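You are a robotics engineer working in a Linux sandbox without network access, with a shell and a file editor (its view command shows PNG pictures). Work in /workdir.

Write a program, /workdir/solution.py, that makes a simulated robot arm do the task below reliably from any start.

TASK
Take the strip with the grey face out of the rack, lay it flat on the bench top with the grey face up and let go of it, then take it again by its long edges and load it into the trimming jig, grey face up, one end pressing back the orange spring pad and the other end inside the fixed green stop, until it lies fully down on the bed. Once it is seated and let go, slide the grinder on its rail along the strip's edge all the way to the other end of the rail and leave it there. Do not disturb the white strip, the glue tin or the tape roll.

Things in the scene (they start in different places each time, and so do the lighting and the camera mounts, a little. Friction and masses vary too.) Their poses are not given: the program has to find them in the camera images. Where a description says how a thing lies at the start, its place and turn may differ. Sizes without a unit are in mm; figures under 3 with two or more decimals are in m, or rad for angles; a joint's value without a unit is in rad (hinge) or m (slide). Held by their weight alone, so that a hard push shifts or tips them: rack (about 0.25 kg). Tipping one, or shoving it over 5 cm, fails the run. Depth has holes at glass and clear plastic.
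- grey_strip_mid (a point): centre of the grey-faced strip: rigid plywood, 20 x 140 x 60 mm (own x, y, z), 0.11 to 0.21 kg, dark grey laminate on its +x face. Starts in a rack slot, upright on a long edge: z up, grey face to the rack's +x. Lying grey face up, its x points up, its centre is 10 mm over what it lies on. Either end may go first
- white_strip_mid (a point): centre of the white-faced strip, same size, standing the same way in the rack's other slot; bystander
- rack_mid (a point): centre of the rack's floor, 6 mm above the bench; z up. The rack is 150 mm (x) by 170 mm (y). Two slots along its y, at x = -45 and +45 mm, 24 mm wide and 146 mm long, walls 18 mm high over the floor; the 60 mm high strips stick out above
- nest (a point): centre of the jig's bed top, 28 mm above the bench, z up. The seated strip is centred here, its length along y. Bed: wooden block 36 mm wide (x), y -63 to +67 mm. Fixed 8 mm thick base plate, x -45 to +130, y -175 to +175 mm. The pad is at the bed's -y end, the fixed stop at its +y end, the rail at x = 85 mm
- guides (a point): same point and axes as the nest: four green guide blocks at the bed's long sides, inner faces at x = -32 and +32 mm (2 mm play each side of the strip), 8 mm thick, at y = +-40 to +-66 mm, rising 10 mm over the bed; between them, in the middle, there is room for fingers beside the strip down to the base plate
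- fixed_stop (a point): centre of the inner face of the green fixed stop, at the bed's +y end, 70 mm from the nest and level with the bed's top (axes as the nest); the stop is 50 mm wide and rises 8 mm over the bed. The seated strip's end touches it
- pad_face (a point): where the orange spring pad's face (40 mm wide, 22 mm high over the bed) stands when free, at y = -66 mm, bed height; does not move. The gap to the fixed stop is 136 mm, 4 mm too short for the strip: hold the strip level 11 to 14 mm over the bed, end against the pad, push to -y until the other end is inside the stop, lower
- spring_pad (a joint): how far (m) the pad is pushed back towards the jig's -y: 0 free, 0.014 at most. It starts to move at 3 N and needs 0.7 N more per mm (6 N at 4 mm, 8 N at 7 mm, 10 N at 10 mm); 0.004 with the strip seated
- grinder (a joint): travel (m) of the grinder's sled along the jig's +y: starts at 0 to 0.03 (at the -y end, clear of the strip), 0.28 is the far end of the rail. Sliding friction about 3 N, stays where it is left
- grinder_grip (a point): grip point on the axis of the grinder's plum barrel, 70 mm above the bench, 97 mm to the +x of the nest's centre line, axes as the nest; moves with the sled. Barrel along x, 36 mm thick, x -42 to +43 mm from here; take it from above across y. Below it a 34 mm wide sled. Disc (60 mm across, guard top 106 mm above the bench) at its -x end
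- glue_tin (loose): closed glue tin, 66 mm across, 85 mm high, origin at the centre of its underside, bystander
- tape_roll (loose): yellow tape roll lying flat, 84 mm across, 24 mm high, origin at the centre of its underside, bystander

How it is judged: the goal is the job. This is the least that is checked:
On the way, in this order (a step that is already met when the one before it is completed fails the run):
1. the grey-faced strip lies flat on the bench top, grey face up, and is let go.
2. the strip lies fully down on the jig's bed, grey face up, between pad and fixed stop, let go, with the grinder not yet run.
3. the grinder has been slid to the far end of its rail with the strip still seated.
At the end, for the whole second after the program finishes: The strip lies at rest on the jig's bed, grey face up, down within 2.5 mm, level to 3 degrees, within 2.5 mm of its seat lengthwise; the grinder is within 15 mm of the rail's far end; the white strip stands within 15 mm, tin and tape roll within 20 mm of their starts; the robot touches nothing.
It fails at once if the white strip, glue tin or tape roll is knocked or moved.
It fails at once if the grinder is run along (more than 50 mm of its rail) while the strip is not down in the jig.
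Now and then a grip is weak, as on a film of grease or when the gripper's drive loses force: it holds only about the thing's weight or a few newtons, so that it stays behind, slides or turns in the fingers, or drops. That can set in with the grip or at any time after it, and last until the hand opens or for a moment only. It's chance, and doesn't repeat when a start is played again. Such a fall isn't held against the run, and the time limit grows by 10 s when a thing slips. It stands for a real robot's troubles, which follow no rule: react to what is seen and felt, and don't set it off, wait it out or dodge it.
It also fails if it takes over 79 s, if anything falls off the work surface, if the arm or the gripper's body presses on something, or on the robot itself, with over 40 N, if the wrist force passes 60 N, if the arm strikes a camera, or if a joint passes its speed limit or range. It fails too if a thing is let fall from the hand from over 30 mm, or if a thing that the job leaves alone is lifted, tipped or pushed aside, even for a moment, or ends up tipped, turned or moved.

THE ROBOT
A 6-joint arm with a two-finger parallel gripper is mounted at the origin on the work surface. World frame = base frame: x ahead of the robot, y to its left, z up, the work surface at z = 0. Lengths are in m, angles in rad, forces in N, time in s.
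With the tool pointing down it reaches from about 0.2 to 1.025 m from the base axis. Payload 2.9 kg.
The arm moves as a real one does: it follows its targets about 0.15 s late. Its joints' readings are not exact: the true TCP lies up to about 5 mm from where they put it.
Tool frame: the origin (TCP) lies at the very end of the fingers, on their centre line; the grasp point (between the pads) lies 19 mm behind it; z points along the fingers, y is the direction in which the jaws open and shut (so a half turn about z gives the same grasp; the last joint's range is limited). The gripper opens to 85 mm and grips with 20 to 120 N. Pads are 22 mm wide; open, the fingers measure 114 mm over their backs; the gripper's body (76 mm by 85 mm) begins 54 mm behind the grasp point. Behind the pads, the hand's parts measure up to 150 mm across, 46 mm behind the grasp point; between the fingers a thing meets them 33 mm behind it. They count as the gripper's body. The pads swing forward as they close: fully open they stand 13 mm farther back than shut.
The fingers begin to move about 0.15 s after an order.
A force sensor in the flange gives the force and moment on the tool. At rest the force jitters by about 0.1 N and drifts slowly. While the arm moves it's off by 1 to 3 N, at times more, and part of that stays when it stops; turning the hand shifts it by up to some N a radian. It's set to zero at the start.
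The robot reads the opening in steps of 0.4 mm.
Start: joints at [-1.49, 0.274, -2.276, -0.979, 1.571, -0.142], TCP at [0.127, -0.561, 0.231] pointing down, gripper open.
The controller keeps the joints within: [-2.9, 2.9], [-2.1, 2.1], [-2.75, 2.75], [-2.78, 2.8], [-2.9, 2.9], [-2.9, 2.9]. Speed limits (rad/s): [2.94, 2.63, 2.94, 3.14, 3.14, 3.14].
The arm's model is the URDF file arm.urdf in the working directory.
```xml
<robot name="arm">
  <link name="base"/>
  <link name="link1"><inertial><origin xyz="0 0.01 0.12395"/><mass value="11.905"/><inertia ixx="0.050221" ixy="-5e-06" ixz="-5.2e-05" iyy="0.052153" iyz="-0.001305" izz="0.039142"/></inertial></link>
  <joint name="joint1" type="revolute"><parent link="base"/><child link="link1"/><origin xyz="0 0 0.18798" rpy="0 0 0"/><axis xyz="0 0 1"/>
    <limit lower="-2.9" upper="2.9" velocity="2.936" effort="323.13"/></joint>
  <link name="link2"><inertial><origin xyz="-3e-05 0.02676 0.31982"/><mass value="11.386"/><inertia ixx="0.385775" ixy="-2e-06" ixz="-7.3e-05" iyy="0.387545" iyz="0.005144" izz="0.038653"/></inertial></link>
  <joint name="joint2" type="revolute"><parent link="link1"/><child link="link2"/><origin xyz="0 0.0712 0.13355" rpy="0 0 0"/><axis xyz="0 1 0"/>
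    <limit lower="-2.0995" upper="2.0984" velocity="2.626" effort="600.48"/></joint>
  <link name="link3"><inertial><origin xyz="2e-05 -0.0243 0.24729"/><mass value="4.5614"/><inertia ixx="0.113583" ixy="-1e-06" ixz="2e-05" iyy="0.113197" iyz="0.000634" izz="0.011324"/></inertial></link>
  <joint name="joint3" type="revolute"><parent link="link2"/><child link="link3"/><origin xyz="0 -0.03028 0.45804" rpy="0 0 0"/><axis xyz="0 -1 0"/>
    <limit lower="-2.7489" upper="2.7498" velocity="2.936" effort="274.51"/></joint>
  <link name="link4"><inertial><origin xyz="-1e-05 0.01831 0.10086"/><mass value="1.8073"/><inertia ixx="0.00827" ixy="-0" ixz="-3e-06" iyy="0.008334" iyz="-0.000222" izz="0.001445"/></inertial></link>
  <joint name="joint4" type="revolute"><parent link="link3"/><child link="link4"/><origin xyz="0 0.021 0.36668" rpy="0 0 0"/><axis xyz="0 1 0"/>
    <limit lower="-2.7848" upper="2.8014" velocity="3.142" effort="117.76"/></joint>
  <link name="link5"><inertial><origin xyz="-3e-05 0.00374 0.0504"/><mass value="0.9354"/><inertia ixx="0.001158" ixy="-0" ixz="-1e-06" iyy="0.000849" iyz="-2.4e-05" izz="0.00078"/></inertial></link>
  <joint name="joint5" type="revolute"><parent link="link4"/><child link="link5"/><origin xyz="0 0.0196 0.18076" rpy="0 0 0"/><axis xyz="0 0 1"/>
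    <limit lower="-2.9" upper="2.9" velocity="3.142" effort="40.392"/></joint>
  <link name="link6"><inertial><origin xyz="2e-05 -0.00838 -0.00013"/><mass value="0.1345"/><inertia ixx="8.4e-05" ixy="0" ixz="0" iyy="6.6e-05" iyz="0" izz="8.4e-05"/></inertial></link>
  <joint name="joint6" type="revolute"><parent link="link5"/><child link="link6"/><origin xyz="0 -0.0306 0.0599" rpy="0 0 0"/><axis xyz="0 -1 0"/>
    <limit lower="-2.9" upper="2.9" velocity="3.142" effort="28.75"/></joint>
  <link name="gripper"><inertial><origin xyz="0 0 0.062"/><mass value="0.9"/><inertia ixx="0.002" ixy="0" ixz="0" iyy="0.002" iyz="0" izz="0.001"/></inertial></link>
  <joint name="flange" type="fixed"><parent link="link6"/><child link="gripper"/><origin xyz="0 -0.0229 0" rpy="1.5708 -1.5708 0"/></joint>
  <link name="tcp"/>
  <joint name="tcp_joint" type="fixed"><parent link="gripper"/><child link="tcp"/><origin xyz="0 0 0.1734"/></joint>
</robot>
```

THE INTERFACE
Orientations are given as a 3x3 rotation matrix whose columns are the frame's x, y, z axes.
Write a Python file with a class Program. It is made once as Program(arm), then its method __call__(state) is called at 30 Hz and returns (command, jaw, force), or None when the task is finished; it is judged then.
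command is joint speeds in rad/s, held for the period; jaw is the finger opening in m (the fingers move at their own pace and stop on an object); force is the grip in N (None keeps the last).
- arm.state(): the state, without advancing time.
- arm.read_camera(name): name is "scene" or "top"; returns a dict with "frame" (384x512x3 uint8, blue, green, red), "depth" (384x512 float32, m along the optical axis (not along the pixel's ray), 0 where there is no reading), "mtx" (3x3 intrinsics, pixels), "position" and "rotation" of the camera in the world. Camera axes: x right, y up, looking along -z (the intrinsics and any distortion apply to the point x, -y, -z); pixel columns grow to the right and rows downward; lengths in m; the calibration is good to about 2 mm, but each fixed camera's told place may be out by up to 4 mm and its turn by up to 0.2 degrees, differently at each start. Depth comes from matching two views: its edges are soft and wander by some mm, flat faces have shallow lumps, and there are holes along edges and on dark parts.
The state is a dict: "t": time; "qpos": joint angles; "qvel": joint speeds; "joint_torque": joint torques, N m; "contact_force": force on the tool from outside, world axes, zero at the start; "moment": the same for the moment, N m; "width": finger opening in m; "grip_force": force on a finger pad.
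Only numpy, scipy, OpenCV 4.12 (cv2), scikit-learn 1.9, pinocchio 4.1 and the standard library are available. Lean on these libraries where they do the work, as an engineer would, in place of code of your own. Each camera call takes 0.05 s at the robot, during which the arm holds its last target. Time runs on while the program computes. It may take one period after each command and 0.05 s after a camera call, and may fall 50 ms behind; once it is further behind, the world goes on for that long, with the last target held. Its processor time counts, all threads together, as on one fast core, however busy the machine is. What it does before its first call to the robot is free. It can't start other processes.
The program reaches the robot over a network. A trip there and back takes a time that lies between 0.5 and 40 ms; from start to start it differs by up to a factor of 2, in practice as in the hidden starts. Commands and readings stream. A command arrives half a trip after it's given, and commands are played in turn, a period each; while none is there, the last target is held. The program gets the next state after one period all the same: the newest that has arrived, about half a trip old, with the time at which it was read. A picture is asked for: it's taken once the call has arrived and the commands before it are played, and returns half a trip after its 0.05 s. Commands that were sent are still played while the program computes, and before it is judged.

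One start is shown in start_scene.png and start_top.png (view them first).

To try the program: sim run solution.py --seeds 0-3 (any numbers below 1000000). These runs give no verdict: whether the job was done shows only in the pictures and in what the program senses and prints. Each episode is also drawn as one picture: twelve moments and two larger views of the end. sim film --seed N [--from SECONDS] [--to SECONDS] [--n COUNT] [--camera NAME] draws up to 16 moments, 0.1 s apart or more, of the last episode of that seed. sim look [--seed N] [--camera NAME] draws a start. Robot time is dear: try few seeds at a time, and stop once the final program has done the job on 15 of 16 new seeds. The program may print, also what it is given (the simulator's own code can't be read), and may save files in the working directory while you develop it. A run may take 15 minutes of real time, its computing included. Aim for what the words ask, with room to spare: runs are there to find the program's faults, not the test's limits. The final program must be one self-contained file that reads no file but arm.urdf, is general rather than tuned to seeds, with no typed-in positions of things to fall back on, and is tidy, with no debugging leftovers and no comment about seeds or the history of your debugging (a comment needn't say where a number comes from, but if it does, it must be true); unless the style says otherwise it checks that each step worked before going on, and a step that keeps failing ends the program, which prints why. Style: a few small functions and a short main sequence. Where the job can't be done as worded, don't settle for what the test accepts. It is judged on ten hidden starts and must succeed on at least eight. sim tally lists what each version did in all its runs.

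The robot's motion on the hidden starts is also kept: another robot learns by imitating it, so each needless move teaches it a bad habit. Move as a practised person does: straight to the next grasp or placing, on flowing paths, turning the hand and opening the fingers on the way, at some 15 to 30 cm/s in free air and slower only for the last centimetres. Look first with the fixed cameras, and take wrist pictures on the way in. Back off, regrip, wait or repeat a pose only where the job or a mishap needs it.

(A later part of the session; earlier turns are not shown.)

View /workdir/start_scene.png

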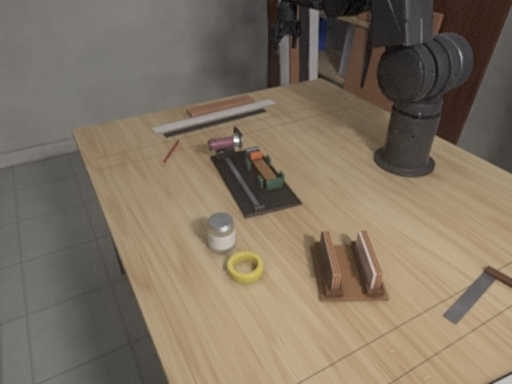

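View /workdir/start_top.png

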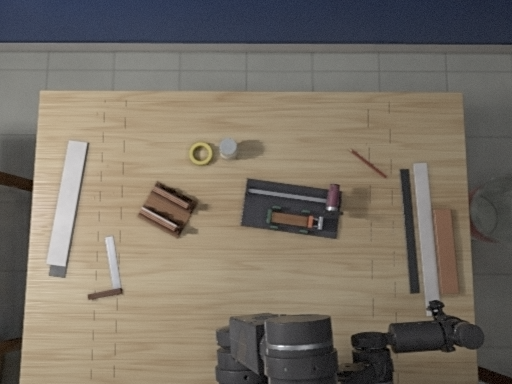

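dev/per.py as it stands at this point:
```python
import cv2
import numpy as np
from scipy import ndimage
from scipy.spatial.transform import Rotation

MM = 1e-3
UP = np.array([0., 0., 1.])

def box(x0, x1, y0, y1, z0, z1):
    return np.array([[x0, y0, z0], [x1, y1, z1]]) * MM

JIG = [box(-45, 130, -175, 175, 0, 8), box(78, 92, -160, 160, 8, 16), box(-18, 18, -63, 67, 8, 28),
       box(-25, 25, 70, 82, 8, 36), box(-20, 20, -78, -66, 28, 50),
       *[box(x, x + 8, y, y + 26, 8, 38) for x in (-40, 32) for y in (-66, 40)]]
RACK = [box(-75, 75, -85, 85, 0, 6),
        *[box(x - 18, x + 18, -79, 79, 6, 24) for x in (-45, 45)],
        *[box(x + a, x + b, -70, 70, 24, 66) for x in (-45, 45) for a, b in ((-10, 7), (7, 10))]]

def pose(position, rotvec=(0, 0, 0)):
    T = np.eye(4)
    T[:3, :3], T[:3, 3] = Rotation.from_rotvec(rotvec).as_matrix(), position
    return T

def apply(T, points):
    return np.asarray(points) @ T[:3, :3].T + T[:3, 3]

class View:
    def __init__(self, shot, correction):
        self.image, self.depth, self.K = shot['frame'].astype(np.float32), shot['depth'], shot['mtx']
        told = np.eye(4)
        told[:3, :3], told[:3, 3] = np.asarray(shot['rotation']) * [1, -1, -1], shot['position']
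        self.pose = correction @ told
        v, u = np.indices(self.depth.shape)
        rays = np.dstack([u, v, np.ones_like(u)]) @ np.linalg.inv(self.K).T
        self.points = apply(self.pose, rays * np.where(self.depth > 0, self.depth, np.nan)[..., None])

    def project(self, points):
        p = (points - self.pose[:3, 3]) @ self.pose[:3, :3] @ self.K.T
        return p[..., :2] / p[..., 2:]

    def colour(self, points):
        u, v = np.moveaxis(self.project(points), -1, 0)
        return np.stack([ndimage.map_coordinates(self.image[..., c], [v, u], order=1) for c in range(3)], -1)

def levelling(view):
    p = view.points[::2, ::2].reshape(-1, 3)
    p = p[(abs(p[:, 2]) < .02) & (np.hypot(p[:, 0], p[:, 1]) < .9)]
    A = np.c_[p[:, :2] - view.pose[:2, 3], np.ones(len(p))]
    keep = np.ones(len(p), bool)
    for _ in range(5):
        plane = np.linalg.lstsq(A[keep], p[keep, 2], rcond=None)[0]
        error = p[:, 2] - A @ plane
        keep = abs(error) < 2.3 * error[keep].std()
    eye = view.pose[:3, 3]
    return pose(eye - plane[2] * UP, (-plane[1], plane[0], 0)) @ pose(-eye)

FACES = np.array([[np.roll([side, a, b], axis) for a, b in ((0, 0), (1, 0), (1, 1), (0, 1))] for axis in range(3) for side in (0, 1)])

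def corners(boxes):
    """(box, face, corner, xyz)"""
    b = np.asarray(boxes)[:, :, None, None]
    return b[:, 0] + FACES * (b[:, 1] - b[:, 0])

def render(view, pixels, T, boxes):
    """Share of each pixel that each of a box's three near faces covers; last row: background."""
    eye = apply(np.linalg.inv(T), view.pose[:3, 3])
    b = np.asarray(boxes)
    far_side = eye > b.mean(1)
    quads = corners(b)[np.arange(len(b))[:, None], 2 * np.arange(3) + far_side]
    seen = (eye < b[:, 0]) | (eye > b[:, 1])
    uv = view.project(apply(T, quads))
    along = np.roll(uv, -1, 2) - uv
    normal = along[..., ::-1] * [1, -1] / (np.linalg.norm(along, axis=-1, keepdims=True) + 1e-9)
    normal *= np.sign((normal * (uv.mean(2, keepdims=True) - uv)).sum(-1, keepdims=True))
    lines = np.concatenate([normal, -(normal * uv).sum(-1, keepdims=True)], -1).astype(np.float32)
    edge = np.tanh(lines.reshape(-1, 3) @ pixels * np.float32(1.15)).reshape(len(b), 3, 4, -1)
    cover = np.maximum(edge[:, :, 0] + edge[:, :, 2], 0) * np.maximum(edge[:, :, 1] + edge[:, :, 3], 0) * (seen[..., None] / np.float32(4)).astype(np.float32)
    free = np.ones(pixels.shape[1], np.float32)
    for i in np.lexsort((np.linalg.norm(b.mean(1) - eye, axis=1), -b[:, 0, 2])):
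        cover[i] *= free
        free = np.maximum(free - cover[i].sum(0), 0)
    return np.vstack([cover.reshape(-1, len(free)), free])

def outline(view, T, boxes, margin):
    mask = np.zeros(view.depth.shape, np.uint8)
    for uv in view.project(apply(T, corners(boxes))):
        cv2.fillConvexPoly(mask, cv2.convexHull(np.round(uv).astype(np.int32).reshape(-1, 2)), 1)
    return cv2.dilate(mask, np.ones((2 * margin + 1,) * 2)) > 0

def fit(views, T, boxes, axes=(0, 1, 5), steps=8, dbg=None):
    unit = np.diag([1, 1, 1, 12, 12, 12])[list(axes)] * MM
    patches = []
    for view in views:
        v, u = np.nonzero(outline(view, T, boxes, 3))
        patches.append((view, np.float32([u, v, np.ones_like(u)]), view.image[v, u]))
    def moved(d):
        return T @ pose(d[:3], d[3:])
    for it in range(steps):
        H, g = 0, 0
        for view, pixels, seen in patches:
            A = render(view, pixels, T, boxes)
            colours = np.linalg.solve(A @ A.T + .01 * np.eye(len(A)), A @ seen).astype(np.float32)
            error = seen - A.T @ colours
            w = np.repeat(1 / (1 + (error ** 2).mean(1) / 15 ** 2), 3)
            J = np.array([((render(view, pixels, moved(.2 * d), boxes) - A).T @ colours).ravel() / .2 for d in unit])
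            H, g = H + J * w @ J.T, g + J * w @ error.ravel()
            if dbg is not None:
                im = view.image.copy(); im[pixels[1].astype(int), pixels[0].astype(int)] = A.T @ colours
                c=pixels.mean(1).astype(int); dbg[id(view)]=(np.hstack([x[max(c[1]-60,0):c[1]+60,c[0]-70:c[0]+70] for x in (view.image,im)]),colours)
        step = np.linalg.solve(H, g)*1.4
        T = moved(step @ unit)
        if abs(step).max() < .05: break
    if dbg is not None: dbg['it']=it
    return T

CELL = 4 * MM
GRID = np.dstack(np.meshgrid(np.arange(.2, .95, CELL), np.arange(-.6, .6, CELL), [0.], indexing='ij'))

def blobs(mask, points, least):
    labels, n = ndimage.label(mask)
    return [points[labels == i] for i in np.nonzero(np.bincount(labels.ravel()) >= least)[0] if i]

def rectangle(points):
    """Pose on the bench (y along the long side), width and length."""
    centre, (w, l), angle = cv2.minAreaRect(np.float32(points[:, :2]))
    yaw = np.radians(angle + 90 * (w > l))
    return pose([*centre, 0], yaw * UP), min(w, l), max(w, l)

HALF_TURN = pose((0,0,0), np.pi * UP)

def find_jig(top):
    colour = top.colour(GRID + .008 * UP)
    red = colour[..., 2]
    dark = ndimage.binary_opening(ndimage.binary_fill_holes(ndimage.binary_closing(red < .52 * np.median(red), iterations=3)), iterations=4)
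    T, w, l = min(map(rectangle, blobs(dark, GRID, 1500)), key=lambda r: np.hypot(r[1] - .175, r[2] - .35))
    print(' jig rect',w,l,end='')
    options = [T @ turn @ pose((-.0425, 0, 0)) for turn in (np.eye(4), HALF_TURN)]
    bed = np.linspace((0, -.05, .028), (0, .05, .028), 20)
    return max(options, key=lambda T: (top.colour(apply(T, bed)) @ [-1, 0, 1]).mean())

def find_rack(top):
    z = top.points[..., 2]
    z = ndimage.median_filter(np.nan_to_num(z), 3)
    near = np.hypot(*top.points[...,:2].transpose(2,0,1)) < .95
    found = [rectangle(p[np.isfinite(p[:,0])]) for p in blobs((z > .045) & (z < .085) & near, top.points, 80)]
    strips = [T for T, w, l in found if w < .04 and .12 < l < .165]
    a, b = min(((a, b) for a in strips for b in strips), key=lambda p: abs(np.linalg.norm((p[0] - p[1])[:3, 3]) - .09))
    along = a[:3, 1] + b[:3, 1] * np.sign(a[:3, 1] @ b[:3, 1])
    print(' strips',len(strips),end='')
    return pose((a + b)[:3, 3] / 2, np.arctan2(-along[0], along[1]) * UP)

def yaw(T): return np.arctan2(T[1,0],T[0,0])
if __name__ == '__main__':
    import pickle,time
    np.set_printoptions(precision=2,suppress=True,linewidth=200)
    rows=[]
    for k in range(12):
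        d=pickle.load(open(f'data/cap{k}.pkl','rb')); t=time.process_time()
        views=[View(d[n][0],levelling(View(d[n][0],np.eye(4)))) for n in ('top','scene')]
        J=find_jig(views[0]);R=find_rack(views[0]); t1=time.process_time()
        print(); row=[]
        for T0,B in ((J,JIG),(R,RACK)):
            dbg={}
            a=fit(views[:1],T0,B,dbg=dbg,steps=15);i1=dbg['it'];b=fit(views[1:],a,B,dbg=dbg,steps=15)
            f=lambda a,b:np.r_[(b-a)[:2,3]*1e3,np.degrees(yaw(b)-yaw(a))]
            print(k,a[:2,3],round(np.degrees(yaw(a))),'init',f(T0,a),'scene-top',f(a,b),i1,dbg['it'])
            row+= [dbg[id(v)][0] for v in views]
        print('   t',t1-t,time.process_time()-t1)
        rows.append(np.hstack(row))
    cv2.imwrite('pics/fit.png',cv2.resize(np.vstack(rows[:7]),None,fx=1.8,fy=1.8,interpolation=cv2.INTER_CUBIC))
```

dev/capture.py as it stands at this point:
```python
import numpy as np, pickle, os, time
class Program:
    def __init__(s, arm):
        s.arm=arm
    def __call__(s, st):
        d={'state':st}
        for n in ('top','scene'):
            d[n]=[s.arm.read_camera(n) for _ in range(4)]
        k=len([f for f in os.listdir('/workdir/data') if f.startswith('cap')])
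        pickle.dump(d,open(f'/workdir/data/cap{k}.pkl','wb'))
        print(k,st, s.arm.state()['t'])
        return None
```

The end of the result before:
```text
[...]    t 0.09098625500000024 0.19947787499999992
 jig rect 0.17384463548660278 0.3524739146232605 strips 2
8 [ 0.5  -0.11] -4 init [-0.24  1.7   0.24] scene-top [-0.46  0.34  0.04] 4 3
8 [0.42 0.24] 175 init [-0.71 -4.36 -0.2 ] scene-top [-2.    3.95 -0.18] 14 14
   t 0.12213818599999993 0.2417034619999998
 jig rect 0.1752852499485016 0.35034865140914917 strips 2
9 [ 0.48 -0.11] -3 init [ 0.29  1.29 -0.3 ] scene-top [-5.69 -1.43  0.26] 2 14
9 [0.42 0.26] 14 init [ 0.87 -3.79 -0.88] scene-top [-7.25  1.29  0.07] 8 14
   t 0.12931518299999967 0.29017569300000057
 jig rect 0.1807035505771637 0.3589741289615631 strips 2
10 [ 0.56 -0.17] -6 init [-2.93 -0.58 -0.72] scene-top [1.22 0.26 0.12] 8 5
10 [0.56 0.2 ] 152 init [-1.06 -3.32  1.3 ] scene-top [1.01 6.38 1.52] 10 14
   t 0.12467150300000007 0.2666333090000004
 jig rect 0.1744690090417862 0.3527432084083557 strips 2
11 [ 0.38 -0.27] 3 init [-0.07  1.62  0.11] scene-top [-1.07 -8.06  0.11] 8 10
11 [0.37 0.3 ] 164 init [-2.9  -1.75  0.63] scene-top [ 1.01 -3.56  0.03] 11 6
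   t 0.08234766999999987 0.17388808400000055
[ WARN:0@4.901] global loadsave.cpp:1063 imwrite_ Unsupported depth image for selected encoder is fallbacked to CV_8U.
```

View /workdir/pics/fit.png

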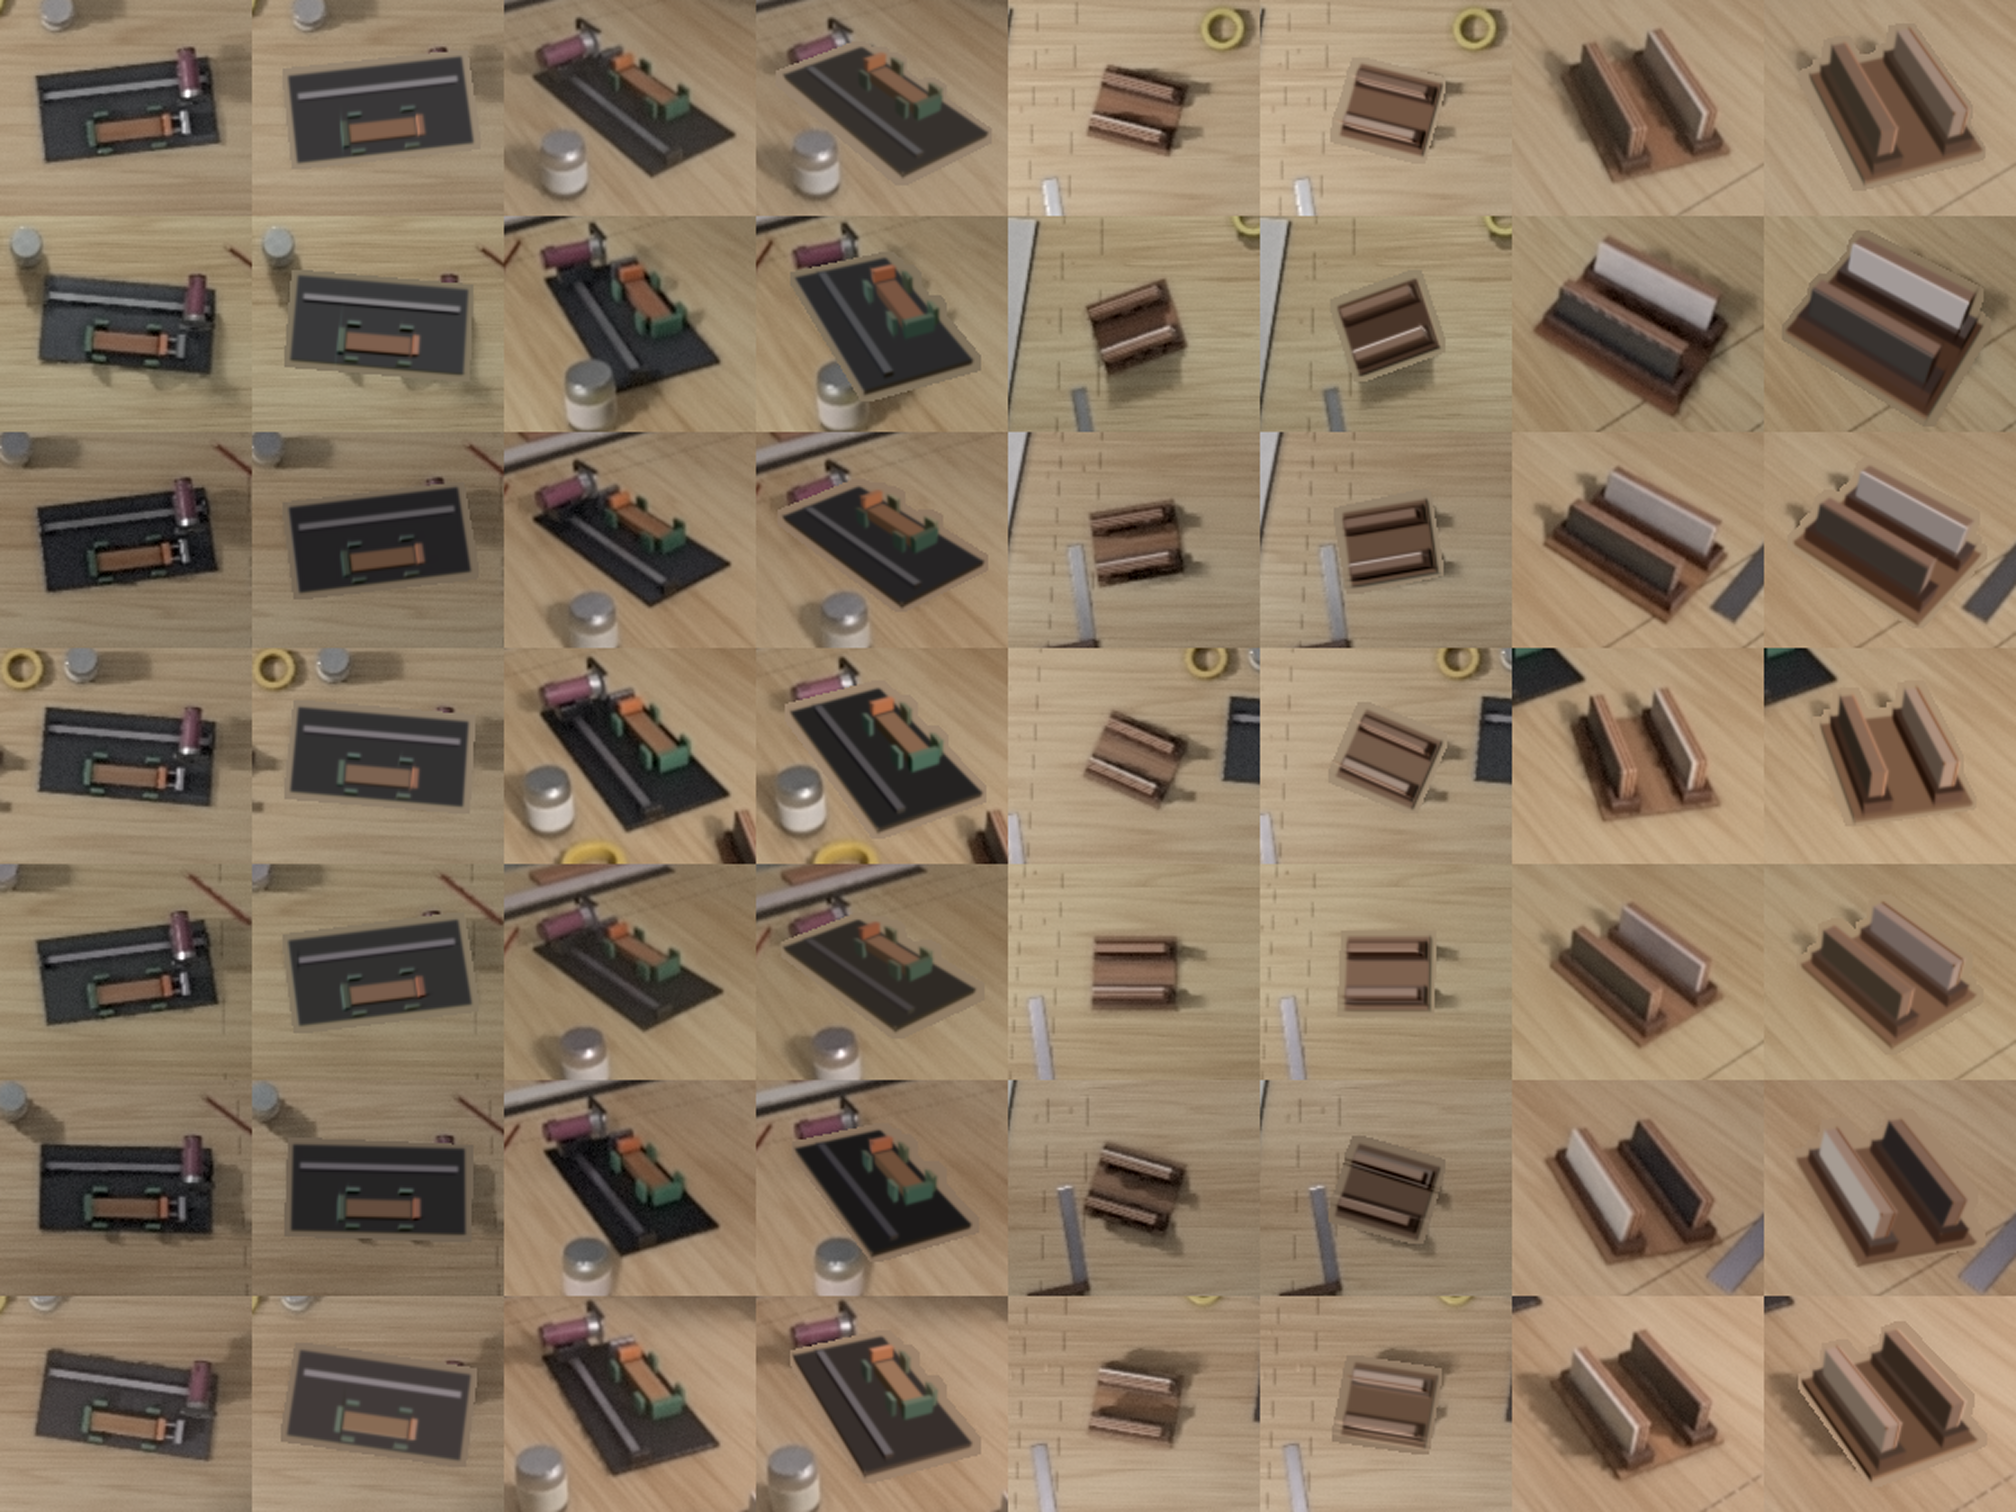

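```bash
cd /workdir; python - <<'E'
s=open('dev/per.py').read()
a=s.index("            colours = np.linalg.solve(A @ A.T"); b=s.index("            if dbg is not None:\n                im")
s=s[:a]+'''            w = weights.get(id(view), 1)
            paint = np.linalg.solve(A * w @ A.T + .01 * np.eye(len(A), dtype='f'), A * w)
            colours = paint @ seen
            error = seen - A.T @ colours
            w = weights[id(view)] = 1 / (1 + (error ** 2).mean(1) / 15 ** 2)
            J = np.array([(render(view, pixels, moved(.2 * d), boxes) - A).T @ colours / .2 for d in unit])
            J = (J - A.T @ (paint @ J)).reshape(len(unit), -1)
            w = np.repeat(w, 3)
            H, g = H + J * w @ J.T, g + J * w @ error.ravel()
            if dbg is not None: dbg['cost',id(view)]=np.log1p((error ** 2).mean(1) / 15 ** 2).mean()
'''+s[b:]
s=s.replace("    def moved(d):","    weights = {}\n    def moved(d):").replace("*1.4","*1.2").replace("< .05: break","< .03: break")
s=s.replace("def yaw(T)",'''def white(views, T):
    options=[T,T@HALF_TURN]
    sc=np.zeros((2,2,2))
    for i,R in enumerate(options):
        for j,x in enumerate((-.045,.045)):
            for k,v in enumerate(views):
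                line=np.array([np.linspace((x+dx,-.055,.066),(x+dx,.055,.066),20) for dx in (.006,.0085,.011)])
                sc[i,j,k]=np.median(v.colour(apply(R,line))[...,0],axis=1).max()
    print('white',sc.reshape(4,2).T)
    i,j=np.unravel_index(sc.sum(2).argmax(),(2,2))
    return options[i],j
def yaw(T)''')
s=s.replace("        print(); row=[]","        print(); row=[]; R,j=white(views[:1],fit(views[:1],R,RACK)); white(views[1:],fit(views[1:],R,RACK))").replace("np.zeros((2,2,2))","np.zeros((2,2,len(views)))")
open('dev/per.py','w').write(s)
E
OMP_NUM_THREADS=1 python dev/per.py 2>&1 | grep -v "jig rect"
cat > dev/dims.py <<'E'
import sys; sys.path.insert(0,'dev')
from per import *
import pickle, per
from scipy.optimize import least_squares
np.set_printoptions(precision=2,suppress=True,linewidth=200)
S=[]
for k in range(12):
    d=pickle.load(open(f'data/cap{k}.pkl','rb'))
    S.append([View(d[n][0],levelling(View(d[n][0],np.eye(4)))) for n in ('top','scene')])
def jig(p): return [box(-45, 130, -175, 175, 0, 8), box(85-p[0], 85+p[0], -160, p[5], 8, p[1]), box(-18, 18, -63, 67, 8, 28),
       box(-25, 25, 70, p[2], 8, 36), box(-20, 20, p[3], -66, p[4], 50),*JIG[5:]]
def rack(p): return [box(-75, 75, -85, 85, 0, 6),
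        *[box(x - p[0], x + p[0], -p[1], p[1], 6, 24) for x in (-45, 45)],
        *[box(x + a, x + b, -70, 70, 24, 66) for x in (-45, 45) for a, b in ((-10, p[2]), (p[2], 10))]]
for f,p,init in ((jig,[7,16,82,-78,28,160],lambda v:find_jig(v[0])),(rack,[18,79,7],lambda v:white(v[:1],fit(v[:1],find_rack(v[0]),RACK))[0])):
    P=[(v,init(vs)) for vs in S for v in vs]
    for it in range(3):
        P=[(v,fit([v],T,f(p))) for v,T in P]
        pat=[]
        for v,T in P:
            y,u=np.nonzero(outline(v,T,f(p),2));pat.append((np.float32([u,y,np.ones_like(u)]),v.image[y,u]))
        def res(p):
            o=[]
            for (v,T),(px,seen) in zip(P,pat):
                A=render(v,px,T,f(p)).astype(float);o.append((seen-A.T@np.linalg.solve(A@A.T+.01*np.eye(len(A)),A@seen)).ravel())
            return np.concatenate(o)
        p=least_squares(res,p,diff_step=.003,loss='soft_l1',f_scale=10,max_nfev=8).x;print('\nDIM',p)
E
OMP_NUM_THREADS=1 python dev/dims.py | grep DIM
```

```text
Traceback (most recent call last):
  File "/workdir/dev/per.py", line 178, in <module>
    print(); row=[]; R,j=white(views[:1],fit(views[:1],R,RACK)); white(views[1:],fit(views[1:],R,RACK))
                         ~~~~~^^^^^^^^^^^^^^^^^^^^^^^^^^^^^^^^^
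  File "/workdir/dev/per.py", line 166, in white
    print('white',sc.reshape(4,2).T)
                  ~~~~~~~~~~^^^^^
ValueError: cannot reshape array of size 4 into shape (4,2)
DIM [  7.48  18.32  82.78 -77.35  28.81 161.62]
DIM [  7.53  19.18  82.9  -77.32  28.82 161.78]
DIM [  7.53  19.69  82.96 -77.32  28.83 161.85]
Traceback (most recent call last):
  File "/workdir/dev/dims.py", line 16, in <module>
    P=[(v,init(vs)) for vs in S for v in vs]
          ~~~~^^^^
  File "/workdir/dev/dims.py", line 15, in <lambda>
    for f,p,init in ((jig,[7,16,82,-78,28,160],lambda v:find_jig(v[0])),(rack,[18,79,7],lambda v:white(v[:1],fit(v[:1],find_rack(v[0]),RACK))[0])):
                                                                                                 ~~~~~^^^^^^^^^^^^^^^^^^^^^^^^^^^^^^^^^^^^^^^
  File "/workdir/dev/per.py", line 166, in white
    print('white',sc.reshape(4,2).T)
                  ~~~~~~~~~~^^^^^
ValueError: cannot reshape array of size 4 into shape (4,2)
```

```bash
cd /workdir; sed -i 's/sc.reshape(4,2).T/sc.ravel()/; s/box(78, 92, -160, 160, 8, 16)/box(77.5, 92.5, -162, 162, 8, 20)/; s/70, 82, 8, 36/70, 82.5, 8, 36/; s/-78, -66, 28, 50/-77.5, -66, 29, 50/' dev/per.py; sed -i 's/\[7,16,82,-78,28,160\]/[7.5,20,82,-78,28,160]/' dev/dims.py;  OMP_NUM_THREADS=1 python dev/per.py 2>&1 | grep -v "jig rect"; OMP_NUM_THREADS=1 python dev/dims.py | grep DIM
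```

```text
[ WARN:0@5.168] global loadsave.cpp:1063 imwrite_ Unsupported depth image for selected encoder is fallbacked to CV_8U.
white [104.61 101.74 151.39  68.22]
white [139.58  52.93  89.12  98.52]
0 [ 0.43 -0.13] 6 init [-0.96  0.43  0.07] scene-top [-4.15 -0.78 -0.09] 4 7
0 [0.54 0.34] -14 init [-0.18 -0.45 -0.04] scene-top [-4.45  0.64 -0.07] 6 14
   t 0.14025048899999998 0.465896803
white [139.1   84.56  75.73  76.98]
white [163.49  84.75  77.67  76.46]
1 [ 0.52 -0.15] -6 init [ 1.39 -1.45 -0.24] scene-top [ 2.7  -3.1  -0.17] 6 10
1 [0.52 0.4 ] 19 init [-0.05 -0.02 -0.01] scene-top [ 2.48 -2.05 -0.04] 4 14
   t 0.10137248900000007 0.3921745109999999
white [130.48  71.37  75.28  74.77]
white [150.14  79.99  82.79 107.8 ]
2 [ 0.48 -0.19] 8 init [1.15 2.09 0.12] scene-top [ 3.91  4.05 -0.01] 7 9
2 [0.4  0.39] 11 init [-0.24 -0.19 -0.  ] scene-top [3.26 2.27 0.03] 1 8
   t 0.08272451400000014 0.30199683999999993
white [100.09  99.88 144.23  61.74]
white [155.55  65.27  95.43 105.95]
3 [ 0.51 -0.09] -4 init [-0.39  1.12 -0.03] scene-top [0.96 2.7  0.18] 5 5
3 [0.52 0.26] -22 init [ 0.21 -0.24  0.03] scene-top [-1.12  4.   -0.11] 1 14
   t 0.08320222899999985 0.28256908999999997
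white [ 99.69  75.33 133.29  78.  ]
white [141.7   78.03  82.71  96.83]
4 [ 0.47 -0.25] 8 init [-0.08  2.28 -0.14] scene-top [ 5.07 -4.31  0.4 ] 8 9
4 [0.45 0.31] 1 init [-0.08  0.09 -0.12] scene-top [1.3  0.18 0.39] 2 3
   t 0.07980536299999974 0.25508377800000037
white [ 54.64  47.68  89.87 130.49]
white [ 83.08 160.92  79.42 102.48]
5 [ 0.49 -0.2 ] -2 init [0.83 1.42 0.73] scene-top [7.52 1.41 0.05] 5 10
5 [0.39 0.37] -17 init [2.74 0.28 0.11] scene-top [6.86 3.   0.32] 14 8
   t 0.0910397009999997 0.35328688799999997
white [109.61 113.39  84.54 152.46]
white [ 87.16 166.45 103.01 129.31]
6 [ 0.47 -0.09] -8 init [-1.17  1.31  0.26] scene-top [ 5.39 -3.37  0.03] 6 7
6 [0.48 0.32] -9 init [-0.02  0.02 -0.22] scene-top [ 4.72 -1.16  0.04] 3 12
   t 0.07985872600000032 0.3305120119999998
white [ 95.2  151.38  95.21  94.98]
white [ 87.74 155.15  90.41 106.32]
7 [ 0.47 -0.16] 6 init [-0.38  0.95 -0.08] scene-top [ 3.91  0.36 -0.3 ] 4 7
7 [0.46 0.42] 9 init [-0.01 -0.12  0.  ] scene-top [ 5.21  2.48 -0.12] 1 8
   t 0.08457377799999977 0.305979985
white [ 90.08  92.91  63.75 147.31]
white [ 81.2  150.35  95.26 116.76]
8 [ 0.5  -0.11] -4 init [-0.51  1.75  0.27] scene-top [0.59 0.71 0.01] 4 4
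8 [0.42 0.24] -5 init [ 0.12 -0.19 -0.19] scene-top [-1.64  3.51  0.03] 3 9
   t 0.08210258900000023 0.24855849099999983
white [ 88.17 127.52  77.66  72.68]
white [ 83.6  154.59  86.49 106.47]
9 [ 0.48 -0.11] -3 init [ 0.21  1.3  -0.22] scene-top [-5.43 -1.04  0.23] 3 7
9 [0.42 0.26] 14 init [-0.01 -0.11 -0.01] scene-top [-7.4   0.32  0.07] 6 11
   t 0.08995714899999996 0.29052946000000013
white [ 79.05  81.27 117.89  47.42]
white [125.5   52.    88.35  87.59]
10 [ 0.56 -0.17] -6 init [-3.01 -0.66 -0.68] scene-top [1.56 0.89 0.12] 6 10
10 [0.56 0.2 ] -28 init [-0.09 -0.09 -0.03] scene-top [0.44 6.48 0.94] 1 14
   t 0.08495047600000039 0.31958720799999973
white [ 87.12  89.67  91.15 148.62]
white [ 73.4  148.04  76.24  96.09]
11 [ 0.38 -0.27] 3 init [-0.22  1.71  0.14] scene-top [ 0.65 -7.73  0.08] 6 7
11 [0.37 0.3 ] -16 init [-0.33  0.04 -0.02] scene-top [ 1.12 -3.76  0.12] 2 6
   t 0.08140360800000046 0.24533042799999993
DIM [  7.52  20.11  82.89 -77.43  28.87 161.67]
DIM [  7.52  20.22  82.99 -77.36  28.85 161.83]
DIM [  7.52  20.29  83.02 -77.34  28.85 161.9 ]
DIM [19.79 80.5   4.92]
DIM [19.92 80.52  4.91]
DIM [19.94 80.53  4.92]
```

```bash
cd /workdir; cat > solution.py <<'E'
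"""Lay the grey-faced strip flat, load it into the trimming jig and run the grinder along it."""
import cv2
import numpy as np
import pinocchio as pin
from scipy import ndimage

MM, DT = 1e-3, 1 / 30
X, Y, Z = np.eye(3)
FAST, NEAR, TOUCH = .28, .08, .015      # m/s: in free air, close to things, into contact
TURN = 1.5                              # rad/s of the hand
TILT = np.radians(45)                   # lean of hand and strip when laying the strip down
BITE = .025                             # how far the fingers reach down the standing strip
BED = .028


class Failed(Exception):
    """A step that cannot be made to work."""


# ---------------------------------------------------------------- geometry

def pose(position=(0, 0, 0), rotvec=(0, 0, 0)):
    T = np.eye(4)
    T[:3, :3], T[:3, 3] = pin.exp3(np.asarray(rotvec, float)), position
    return T


def apply(T, points):
    return np.asarray(points) @ T[:3, :3].T + T[:3, 3]


def raised(T, height):
    return pose(height * Z) @ T


def yaw(T):
    return np.arctan2(T[1, 0], T[0, 0])


def difference(a, b):
    """World shift and turn that take pose a to pose b."""
    return np.r_[b[:3, 3] - a[:3, 3], pin.log3(b[:3, :3] @ a[:3, :3].T)]


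def shifted(T, step):
    return pose(T[:3, 3] + step[:3], step[3:]) @ pose(-T[:3, 3]) @ T


def box(x0, x1, y0, y1, z0, z1):
    return np.array([[x0, y0, z0], [x1, y1, z1]]) * MM


inv, norm = np.linalg.inv, np.linalg.norm
HALF_TURN = pose(rotvec=np.pi * Z)
DOWN = pose(rotvec=np.pi * (X + Y) / np.sqrt(2))    # hand pointing down, jaws along a frame's x

# Shapes as boxes, with the origin at bench level and y along the strip.
JIG = [box(-45, 130, -175, 175, 0, 8), box(77.5, 92.5, -162, 162, 8, 20), box(-18, 18, -63, 67, 8, 28),
       box(-25, 25, 70, 83, 8, 36), box(-20, 20, -77.5, -66, 29, 50),
       *[box(x, x + 8, y, y + 26, 8, 38) for x in (-40, 32) for y in (-66, 40)]]
RACK = [box(-75, 75, -85, 85, 0, 6), *[box(x - 20, x + 20, -81, 81, 6, 24) for x in (-45, 45)],
        *[box(x + a, x + b, -70, 70, 24, 66) for x in (-45, 45) for a, b in ((-10, 5), (5, 10))]]
FLAT = [box(-30, 30, -70, 70, 0, 15), box(-30, 30, -70, 70, 15, 20)]
FACES = np.array([[np.roll([side, a, b], axis) for a, b in ((0, 0), (1, 0), (1, 1), (0, 1))]
                  for axis in range(3) for side in (0, 1)])
CELL = 4 * MM
GRID = np.dstack(np.meshgrid(np.arange(.15, .95, CELL), np.arange(-.6, .6, CELL), [0.], indexing='ij'))


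# ---------------------------------------------------------------- seeing

class View:
    """One picture, with the world point of each pixel."""

    def __init__(self, shot, correction):
        self.image, self.K, depth = shot['frame'].astype('f'), np.asarray(shot['mtx']), shot['depth']
        told = pose(shot['position'])
        told[:3, :3] = np.asarray(shot['rotation']) * [1, -1, -1]
        self.pose = correction @ told
        v, u = np.indices(depth.shape)
        rays = np.dstack([u, v, np.ones_like(u)]) @ inv(self.K).T
        self.points = apply(self.pose, rays * np.where(depth > 0, depth, np.nan)[..., None])

    def project(self, points):
        p = apply(inv(self.pose), points) @ self.K.T
        return p[..., :2] / p[..., 2:]

    def colour(self, points):
        u, v = np.moveaxis(self.project(points), -1, 0)
        return np.stack([ndimage.map_coordinates(self.image[..., c], [v, u], order=1) for c in range(3)], -1)

    def outline(self, T, boxes, margin=0):
        mask = np.zeros(self.image.shape[:2], np.uint8)
        for uv in self.project(apply(T, corners(boxes))):
            cv2.fillConvexPoly(mask, cv2.convexHull(np.round(uv).astype(np.int32).reshape(-1, 2)), 1)
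        return cv2.dilate(mask, np.ones((2 * margin + 1,) * 2)) > 0


def corners(boxes):
    """Indexed by box, face, corner, axis."""
    b = np.asarray(boxes)[:, :, None, None]
    return b[:, 0] + FACES * (b[:, 1] - b[:, 0])


def levelling(view):
    """The correction of a camera's pose that puts the bench it sees at z = 0."""
    eye, p = view.pose[:3, 3], view.points[::2, ::2].reshape(-1, 3)
    p = p[(abs(p[:, 2]) < .02) & (norm(p, axis=1) < .9)]
    A, keep = np.c_[p[:, :2] - eye[:2], np.ones(len(p))], np.ones(len(p), bool)
    for _ in range(5):
        plane = np.linalg.lstsq(A[keep], p[keep, 2], rcond=None)[0]
        error = p[:, 2] - A @ plane
        keep = abs(error) < 2.3 * error[keep].std()
    return pose(eye - plane[2] * Z, (-plane[1], plane[0], 0)) @ pose(-eye)


def render(view, pixels, T, boxes):
    """The share of each pixel covered by each box's three near faces and, last, by the background."""
    b, eye = np.asarray(boxes), apply(inv(T), view.pose[:3, 3])
    uv = view.project(apply(T, corners(b)[np.arange(len(b))[:, None], 2 * np.arange(3) + (eye > b.mean(1))]))
    side = np.roll(uv, -1, 2) - uv
    inward = side[..., ::-1] * [1, -1] / (norm(side, axis=-1, keepdims=True) + 1e-9)
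    inward *= np.sign((inward * (uv.mean(2, keepdims=True) - uv)).sum(-1, keepdims=True))
    lines = np.concatenate([inward, -(inward * uv).sum(-1, keepdims=True)], -1).astype('f')
    edge = np.tanh(1.15 * lines.reshape(-1, 3) @ pixels).reshape(len(b), 3, 2, 2, -1)
    cover = np.maximum(edge.mean(2), 0).prod(2) * ((eye < b[:, 0]) | (eye > b[:, 1]))[..., None]
    free = np.ones(pixels.shape[1], 'f')
    for i in np.lexsort((norm(b.mean(1) - eye, axis=1), -b[:, 0, 2])):
        cover[i] *= free
        free = np.maximum(free - cover[i].sum(0), 0)
    return np.vstack([*cover, free])


def fit(views, T, boxes, axes=(0, 1, 5)):
    """Refine a pose to a fraction of a pixel by matching evenly coloured faces to the pictures."""
    units = np.diag([1, 1, 1, 12, 12, 12])[list(axes)] * .2 * MM
    patches = []
    for view in views:
        v, u = np.nonzero(view.outline(T, boxes, 3))
        patches.append((view, np.float32([u, v, np.ones_like(u)]), view.image[v, u], np.ones(len(u), 'f')))
    for _ in range(12):
        H = g = 0
        for view, pixels, seen, trust in patches:
            A = render(view, pixels, T, boxes)
            paint = inv(A * trust @ A.T + .01 * np.eye(len(A), dtype='f')) @ (A * trust)
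            colours = paint @ seen
            error = seen - A.T @ colours
            J = np.array([(render(view, pixels, T @ pose(d[:3], d[3:]), boxes) - A).T @ colours for d in units])
            J = (J - A.T @ (paint @ J)).reshape(len(units), -1)
            trust[:] = 1 / (1 + (error ** 2).mean(1) / 15 ** 2)
            weighted = J * np.repeat(trust, 3)
            H, g = H + weighted @ J.T, g + weighted @ error.ravel()
        step = 1.2 * np.linalg.solve(H, g)
        T = T @ pose(*np.split(step @ units, 2))
        if abs(step).max() < .25:
            break
    return T


def rectangles(mask, points, least):
    """Pose (y along the long side), width and length of each large enough patch of a mask."""
    labels = ndimage.label(mask)[0]
    for i in np.nonzero(np.bincount(labels.ravel())[1:] >= least)[0] + 1:
        p = points[labels == i, :2]
        centre, (a, b), angle = cv2.minAreaRect(np.float32(p[np.isfinite(p[:, 0])]))
        yield pose([*centre, 0], np.radians(angle + 90 * (a > b)) * Z), min(a, b), max(a, b)


def heights(view):
    return cv2.medianBlur(np.nan_to_num(view.points[..., 2]).astype('f'), 3)


def find_jig(top):
    """Rough pose of the dark base plate, turned so that the wooden bed is where it belongs."""
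    red = top.colour(GRID + .008 * Z)[..., 2]
    dark = ndimage.binary_fill_holes(ndimage.binary_closing(red < .52 * np.median(red), iterations=3))
    plates = [(np.hypot(w - .175, l - .35), T)
              for T, w, l in rectangles(ndimage.binary_opening(dark, iterations=4), GRID, 1500)]
    if not plates:
        raise Failed('the jig is not in view')
    plate = min(plates, key=lambda p: p[0])[1]
    bed = np.linspace((0, -.05, BED), (0, .05, BED), 20)
    return max((plate @ turn @ pose(-.0425 * X) for turn in (np.eye(4), HALF_TURN)),
               key=lambda T: (top.colour(apply(T, bed)) @ [-1, 0, 1]).mean())


def find_rack(views):
    """Poses of the rack and of the grey strip's lower edge; the white laminate's rim tells the strips apart."""
    z = heights(views[0])
    ridges = [T for T, w, l in rectangles((z > .045) & (z < .085), views[0].points, 80) if w < .04 and .12 < l < .165]
    pairs = [(a, b) for a in ridges for b in ridges if abs(norm((a - b)[:3, 3]) - .09) < .015]
    if not pairs:
        raise Failed('the rack with its two strips is not in view')
    a, b = pairs[0]
    along = a[:3, 1] + b[:3, 1] * np.sign(a[:3, 1] @ b[:3, 1])
    rack = fit(views, pose((a + b)[:3, 3] / 2, np.arctan2(-along[0], along[1]) * Z), RACK)
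    rims = np.array([np.linspace((x, -.055, .066), (x, .055, .066), 20) for x in (.005, .0075, .01)])
    rack, white = max(((rack @ turn, x) for turn in (np.eye(4), HALF_TURN) for x in (-.045, .045)), key=lambda o: sum(
        np.median(view.colour(apply(o[0], rims + o[1] * X))[..., 0], axis=1).max() for view in views))
    rack = fit(views, rack, RACK)
    return rack, rack @ pose((-white, 0, .006))


def find_grinder(top, jig):
    """Position of the plum barrel along the jig's y."""
    y = np.arange(-.2, .2, MM)
    b, g, r = top.colour(apply(jig, np.dstack(np.meshgrid(np.linspace(.075, .125, 10), y, [.08])))).mean(1).T
    plum = (r - g) / (r + g) * (b > .9 * g)
    if plum.max() < .1:
        raise Failed('the grinder is not in view')
    return np.median(y[plum > plum.max() / 2])


def clearance_map(top, jig, rack):
    """Distance from each point of GRID to the nearest thing on the bench."""
    colour = top.colour(GRID)
    hue = colour / (colour.sum(-1, keepdims=True) + 1)
    taken = ndimage.binary_opening(norm(hue - np.median(hue, (0, 1)), axis=-1) > .055)
    tall = top.points[abs(heights(top) - .08) < .06]
    edges = [np.arange(n + 1) * CELL + low - CELL / 2 for n, low in zip(taken.shape, GRID[0, 0])]
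    taken |= np.histogram2d(tall[:, 0], tall[:, 1], edges)[0] > 0
    for T, (low, high) in ((jig, JIG[0]), (rack, RACK[0])):
        p = apply(inv(T), GRID)
        taken |= ((p > low) & (p < high))[..., :2].all(-1)
    return ndimage.distance_transform_edt(np.pad(~taken[1:-1, 1:-1], 1)) * CELL


# ---------------------------------------------------------------- moving

class Robot:
    """The arm and its cameras. Motions are generators that yield joint speeds."""

    def __init__(self, arm):
        self.arm, self.model = arm, pin.buildModelFromUrdf('arm.urdf')
        self.data, self.tcp = self.model.createData(), self.model.getFrameId('tcp')
        self.state = arm.state()
        self.q = np.array(self.state['qpos'])
        self.jaw, self.grip = .085, 60
        self.corrections = {'top': np.eye(4), 'scene': np.eye(4)}

    def look(self):
        shots = {name: self.arm.read_camera(name) for name in self.corrections}
        return [View(shot, self.corrections[name]) for name, shot in shots.items()]

    def forward(self, q):
        pin.framesForwardKinematics(self.model, self.data, q)
        return self.data.oMf[self.tcp].homogeneous.copy()

    def inverse(self, T, q):
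        for _ in range(3):
            J = pin.computeFrameJacobian(self.model, self.data, q, self.tcp, pin.LOCAL_WORLD_ALIGNED)
            q = q + np.linalg.solve(J.T @ J + 1e-5 * np.eye(6), J.T @ difference(self.forward(q), T))
        return q

    def joints_at(self, T, q):
        """The joints after a straight move from joints q to pose T."""
        start = self.forward(q)
        for share in np.linspace(0, 1, 9)[1:]:
            q = self.inverse(shifted(start, share * difference(start, T)), q)
        return q

    def handy(self, T):
        """Of the two equal grasps, the one that turns the last joint least and leaves it room."""
        def effort(grasp):
            last = self.joints_at(grasp, self.q)[5]
            return abs(last - self.q[5]) + .7 * abs(last)
        return min((T, T @ HALF_TURN), key=effort)

    @property
    def target(self):
        return self.forward(self.q)

    @property
    def force(self):
        return np.array(self.state['contact_force'])

    def step(self, q):
        speeds = (q - self.q) / DT
        speeds /= max(1, abs(speeds).max() / 2.2)
        self.q = self.q + speeds * DT
        return speeds

    def wait(self, seconds):
        for _ in range(round(seconds / DT)):
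            yield np.zeros(6)

    def move(self, *legs, until=None):
        """Flow through legs of (pose, speed[, jaw]); stop and return True as soon as until() holds."""
        poses = [self.target] + [leg[0] for leg in legs]
        steps = [difference(a, b) for a, b in zip(poses, poses[1:])]
        spans = [max(norm(d[:3]) / leg[1], norm(d[3:]) / TURN, DT) for d, leg in zip(steps, legs)]
        starts = np.cumsum([0] + spans)
        easing = np.hanning(7 + round(30 * max(leg[1] for leg in legs)))[1:-1]
        ticks = np.arange(int(starts[-1] / DT) + 2) * DT
        shares = [np.convolve(np.diff(np.clip((ticks - t) / span, 0, 1)), easing / easing.sum()).cumsum()
                  for t, span in zip(starts, spans)]
        for progress in np.transpose(shares):
            if until and until():
                yield self.step(np.array(self.state['qpos']))
                return True
            T = poses[0]
            for share, d, leg in zip(progress, steps, legs):
                T = shifted(T, share * d)
                if share > 0 and len(leg) > 2:
                    self.jaw = leg[2]
            yield self.step(self.inverse(T, self.q))
        return False

    def fingers(self, jaw, grip=None):
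        """Open or close the fingers and wait until they stand still."""
        self.jaw, self.grip = jaw, grip or self.grip
        yield from self.wait(.2)
        widths = [self.state['width']]
        while len(widths) < 4 or np.ptp(widths[-4:]) > .5 * MM:
            yield from self.wait(DT)
            widths.append(self.state['width'])


# ---------------------------------------------------------------- the job

def survey(robot):
    """Level both cameras on the bench, make them agree on the jig, and return their views and its pose."""
    shots = {name: robot.arm.read_camera(name) for name in robot.corrections}
    level = {name: levelling(View(shot, np.eye(4))) for name, shot in shots.items()}
    top, scene = (View(shot, level[name]) for name, shot in shots.items())
    seen = {'top': fit([top], find_jig(top), JIG)}
    seen['scene'] = fit([scene], seen['top'], JIG)
    jig = shifted(seen['top'], difference(seen['top'], seen['scene']) / 2)
    robot.corrections = {name: pose((jig - seen[name])[:3, 3]) @ level[name] for name in shots}
    return [View(shot, robot.corrections[name]) for name, shot in shots.items()], jig


def leaning(spot):
    """Pose of the strip's lower edge when it leans on the bench, ready to lie down on the spot."""
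    return spot @ pose(.03 * X, -TILT * Y) @ pose(.01 * X)


def choose_spot(robot, room, strip, jig):
    """The free place on the bench with the least travel and turning between rack and jig."""
    held, options = inv(strip) @ robot.target, []
    for p in GRID[::4, ::4][(room[::4, ::4] > .1) & (abs(norm(GRID[::4, ::4], axis=-1) - .6) < .24)]:
        for lean in np.radians([-120, -105, -90, 90, 105, 120]):    # sideways: leaning outwards drops the wrist
            heading = np.arctan2(p[1], p[0]) + lean
            behind = p - np.outer([.08, .15], [np.cos(heading), np.sin(heading), 0])
            if ndimage.map_coordinates(room, (behind - GRID[0, 0])[:, :2].T / CELL, order=0).min() > .065:
                turning = np.arccos(np.cos(heading - yaw(strip))) + np.arccos(abs(np.cos(heading - yaw(jig))))
                options.append((norm(p - strip[:3, 3]) + norm(p - jig[:3, 3]) + .1 * turning, heading, *p))
    for _, heading, *p in sorted(options):
        spot = pose(p, heading * Z)
        q = robot.joints_at(leaning(spot) @ held, robot.q)
        robot.forward(q)
        if abs(q[2]) < 2.55 and abs(q[3:]).max() < 2.65 and norm(robot.data.oMi[4].translation[:2]) > .23:
            return spot
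    raise Failed('there is no free place on the bench to lay the strip')


def main(robot):
    views, jig = survey(robot)
    rack, strip = find_rack(views)
    room = clearance_map(views[0], jig, rack)
    grinder = find_grinder(views[0], jig)
    print('grinder', grinder)

    grasp = robot.handy(raised(strip, .06 - BITE) @ DOWN)
    yield from robot.move((raised(grasp, .09), FAST, .045), (raised(grasp, .03), FAST), (grasp, NEAR))
    yield from robot.fingers(0, 60)
    robot.look()
    spot = choose_spot(robot, room, strip, jig)
    print('spot', spot[:2, 3], np.degrees(yaw(spot)))
    lay = leaning(spot) @ inv(strip) @ grasp
    yield from robot.move((raised(grasp, .022), NEAR), (raised(grasp, .1), FAST), (raised(lay, .09), FAST),
                          (raised(lay, .02), FAST), (raised(lay, .008), NEAR))
    yield from robot.wait(.2)
    f0 = robot.force
    yield from robot.move((raised(lay, -.01), TOUCH), until=lambda: robot.force[2] - f0[2] > 2)
    yield from robot.wait(.2)
    print('touch', difference(lay, robot.target), robot.force - f0)
    yield from robot.fingers(.032)
    out = pose(-.035 * spot[:3, 0]) @ robot.target
    grasp = robot.handy(spot @ DOWN)
    yield from robot.move((out, NEAR), (pose(-.02 * spot[:3, 0] + .04 * Z) @ out, FAST), (raised(grasp, .06), FAST, .085))
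    yield from robot.wait(.2)
    robot.look()
    yield from robot.move((raised(grasp, .002), NEAR))
    yield from robot.fingers(0, 100)
    robot.look()
    seat = robot.handy(raised(jig, BED + .002) @ DOWN)
    along = lambda y, z: pose(y * jig[:3, 1] + z * Z) @ seat
    yield from robot.move((raised(robot.target, .08), FAST), (along(.012, .06), FAST), (along(.012, .03), NEAR))
    yield from robot.wait(.3)
    robot.look()
    yield from robot.move((along(.012, .013), NEAR))
    yield from robot.wait(.3)
    robot.look()
    f0 = robot.force
    yield from robot.move((along(-.004, .013), TOUCH), until=lambda: (robot.force - f0) @ jig[:3, 1] > 11)
    yield from robot.wait(.2)
    yield from robot.move((raised(robot.target, -.02), TOUCH), until=lambda: (robot.force - f0)[2] > 15)
    yield from robot.wait(.3)
    print('seat', apply(inv(jig), robot.target[:3, 3]), robot.force - f0)
    robot.look()
    yield from robot.fingers(.075)
    grip = robot.handy(jig @ pose((.097, grinder, .051), np.pi / 2 * Z) @ DOWN)
    yield from robot.move((raised(robot.target, .09), FAST), (raised(grip, .07), FAST, .06), (grip, NEAR))
    robot.look()
    yield from robot.fingers(0, 30)
    f0 = robot.force
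    at = lambda y: pose((y - grinder) * jig[:3, 1]) @ grip
    yield from robot.move((at(.11), .15), (at(.16), TOUCH), until=lambda: norm(robot.force - f0) > 25)
    yield from robot.wait(.3)
    print('end', apply(inv(jig), robot.target[:3, 3]), robot.force - f0)
    yield from robot.fingers(.06)
    yield from robot.move((raised(robot.target, .08), FAST))
    yield from robot.wait(.3)
    robot.look()


class Program:
    def __init__(self, arm):
        self.robot = Robot(arm)
        self.job = main(self.robot)

    def __call__(self, state):
        self.robot.state = state
        try:
            speeds = next(self.job, None)
        except Failed as reason:
            print('Stopped:', reason)
            return None
        return None if speeds is None else (speeds, self.robot.jaw, self.robot.grip)
E
cat > dev/hook.py <<'E'

import pickle, os
np.set_printoptions(precision=4,suppress=True,linewidth=200)
class _Arm:
    def __init__(s,arm): s.arm=arm; s.shots=[]; s.p=None
    def state(s): return s.arm.state()
    def read_camera(s,n):
        c=s.arm.read_camera(n); r=s.p.robot; s.shots.append((n,c,r.state['t'],r.q.copy(),dict(r.corrections))); return c
_P=Program
class Program(_P):
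    def __init__(s,arm):
        s.a=_Arm(arm); s.a.p=s; super().__init__(s.a); s.log=[]
        s.k=len([f for f in os.listdir('/workdir/data') if f.startswith('run')]); print('log',s.k); s.dump()
    def dump(s):
        pickle.dump((s.log,s.a.shots),open(f'/workdir/data/run{s.k}.pkl','wb'))
    def __call__(s,st):
        try: o=super().__call__(st)
        except Exception:
            s.dump(); raise
        s.log.append((st,s.robot.q.copy(),s.robot.jaw))
        if o is None or np.linalg.norm(st['contact_force'])>40: s.dump()
        return o
E
cat > dev/go.sh <<'E'
cd /workdir; cat solution.py $2 dev/hook.py > dev/run.py; sim run dev/run.py --seeds $1
E
cat > dev/dry.py <<'E'
import sys,pickle,time; sys.path.insert(0,'.')
from solution import *
np.set_printoptions(precision=2,suppress=True,linewidth=200)
ims=[]
for k in range(12):
    d=pickle.load(open(f'data/cap{k}.pkl','rb'))
    class A:
        def state(s): return d['state']
        def read_camera(s,n): return d[n][0]
    r=Robot(A());t=time.process_time()
    views,jig=survey(r);rack,strip=find_rack(views);room=clearance_map(views[0],jig,rack);g=find_grinder(views[0],jig)
    t1=time.process_time()
    grasp=r.handy(raised(strip,.035)@DOWN);r.q=r.joints_at(grasp,r.q);q=r.q
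    spot=choose_spot(r,room,strip,jig);t2=time.process_time()
    ql=r.joints_at(leaning(spot)@inv(strip)@grasp,r.q)
    print(k,round(g,4),strip[:2,3],round(np.degrees(yaw(strip))),spot[:2,3],round(np.degrees(yaw(spot))),q,ql,round(t1-t,2),round(t2-t1,2))
    im=views[0].colour(GRID);im[room==0]*=[.5,.5,1.5]
    for T in (spot,strip):
        c=((T[:3,3]-GRID[0,0])/CELL)[1::-1];cv2.arrowedLine(im,c.astype(int),(c+15*T[1::-1,0]).astype(int),(0,255,0))
    ims.append(im[::-1,::-1])
cv2.imwrite('pics/plan.png',cv2.resize(np.vstack([np.hstack(ims[i:i+4]) for i in (0,4,8)]),None,fx=1.5,fy=1.5))
E
OMP_NUM_THREADS=1 python dev/dry.py
```

View /workdir/pics/plan.png

```text
0 -0.1195 [0.58 0.32] -14 [0.39 0.18] -80 [ 0.39  0.84 -2.09 -1.36  1.57 -0.93] [ 0.57  0.81 -2.53 -1.41  0.86  0.53] 0.47 0.08
1 -0.125 [0.56 0.41] 19 [0.52 0.2 ] 126 [ 0.51  0.86 -1.99 -1.28  1.57  1.76] [-0.    0.71 -2.16 -0.77  2.18 -0.8 ] 0.44 0.08
Traceback (most recent call last):
  File "/workdir/dev/dry.py", line 14, in <module>
    spot=choose_spot(r,room,strip,jig);t2=time.process_time()
  File "/workdir/solution.py", line 354, in choose_spot
    raise Failed('there is no free place on the bench to lay the strip')
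solution.Failed: there is no free place on the bench to lay the strip
```

```text
The path /workdir/pics/plan.png does not exist. Please provide a valid path.
```

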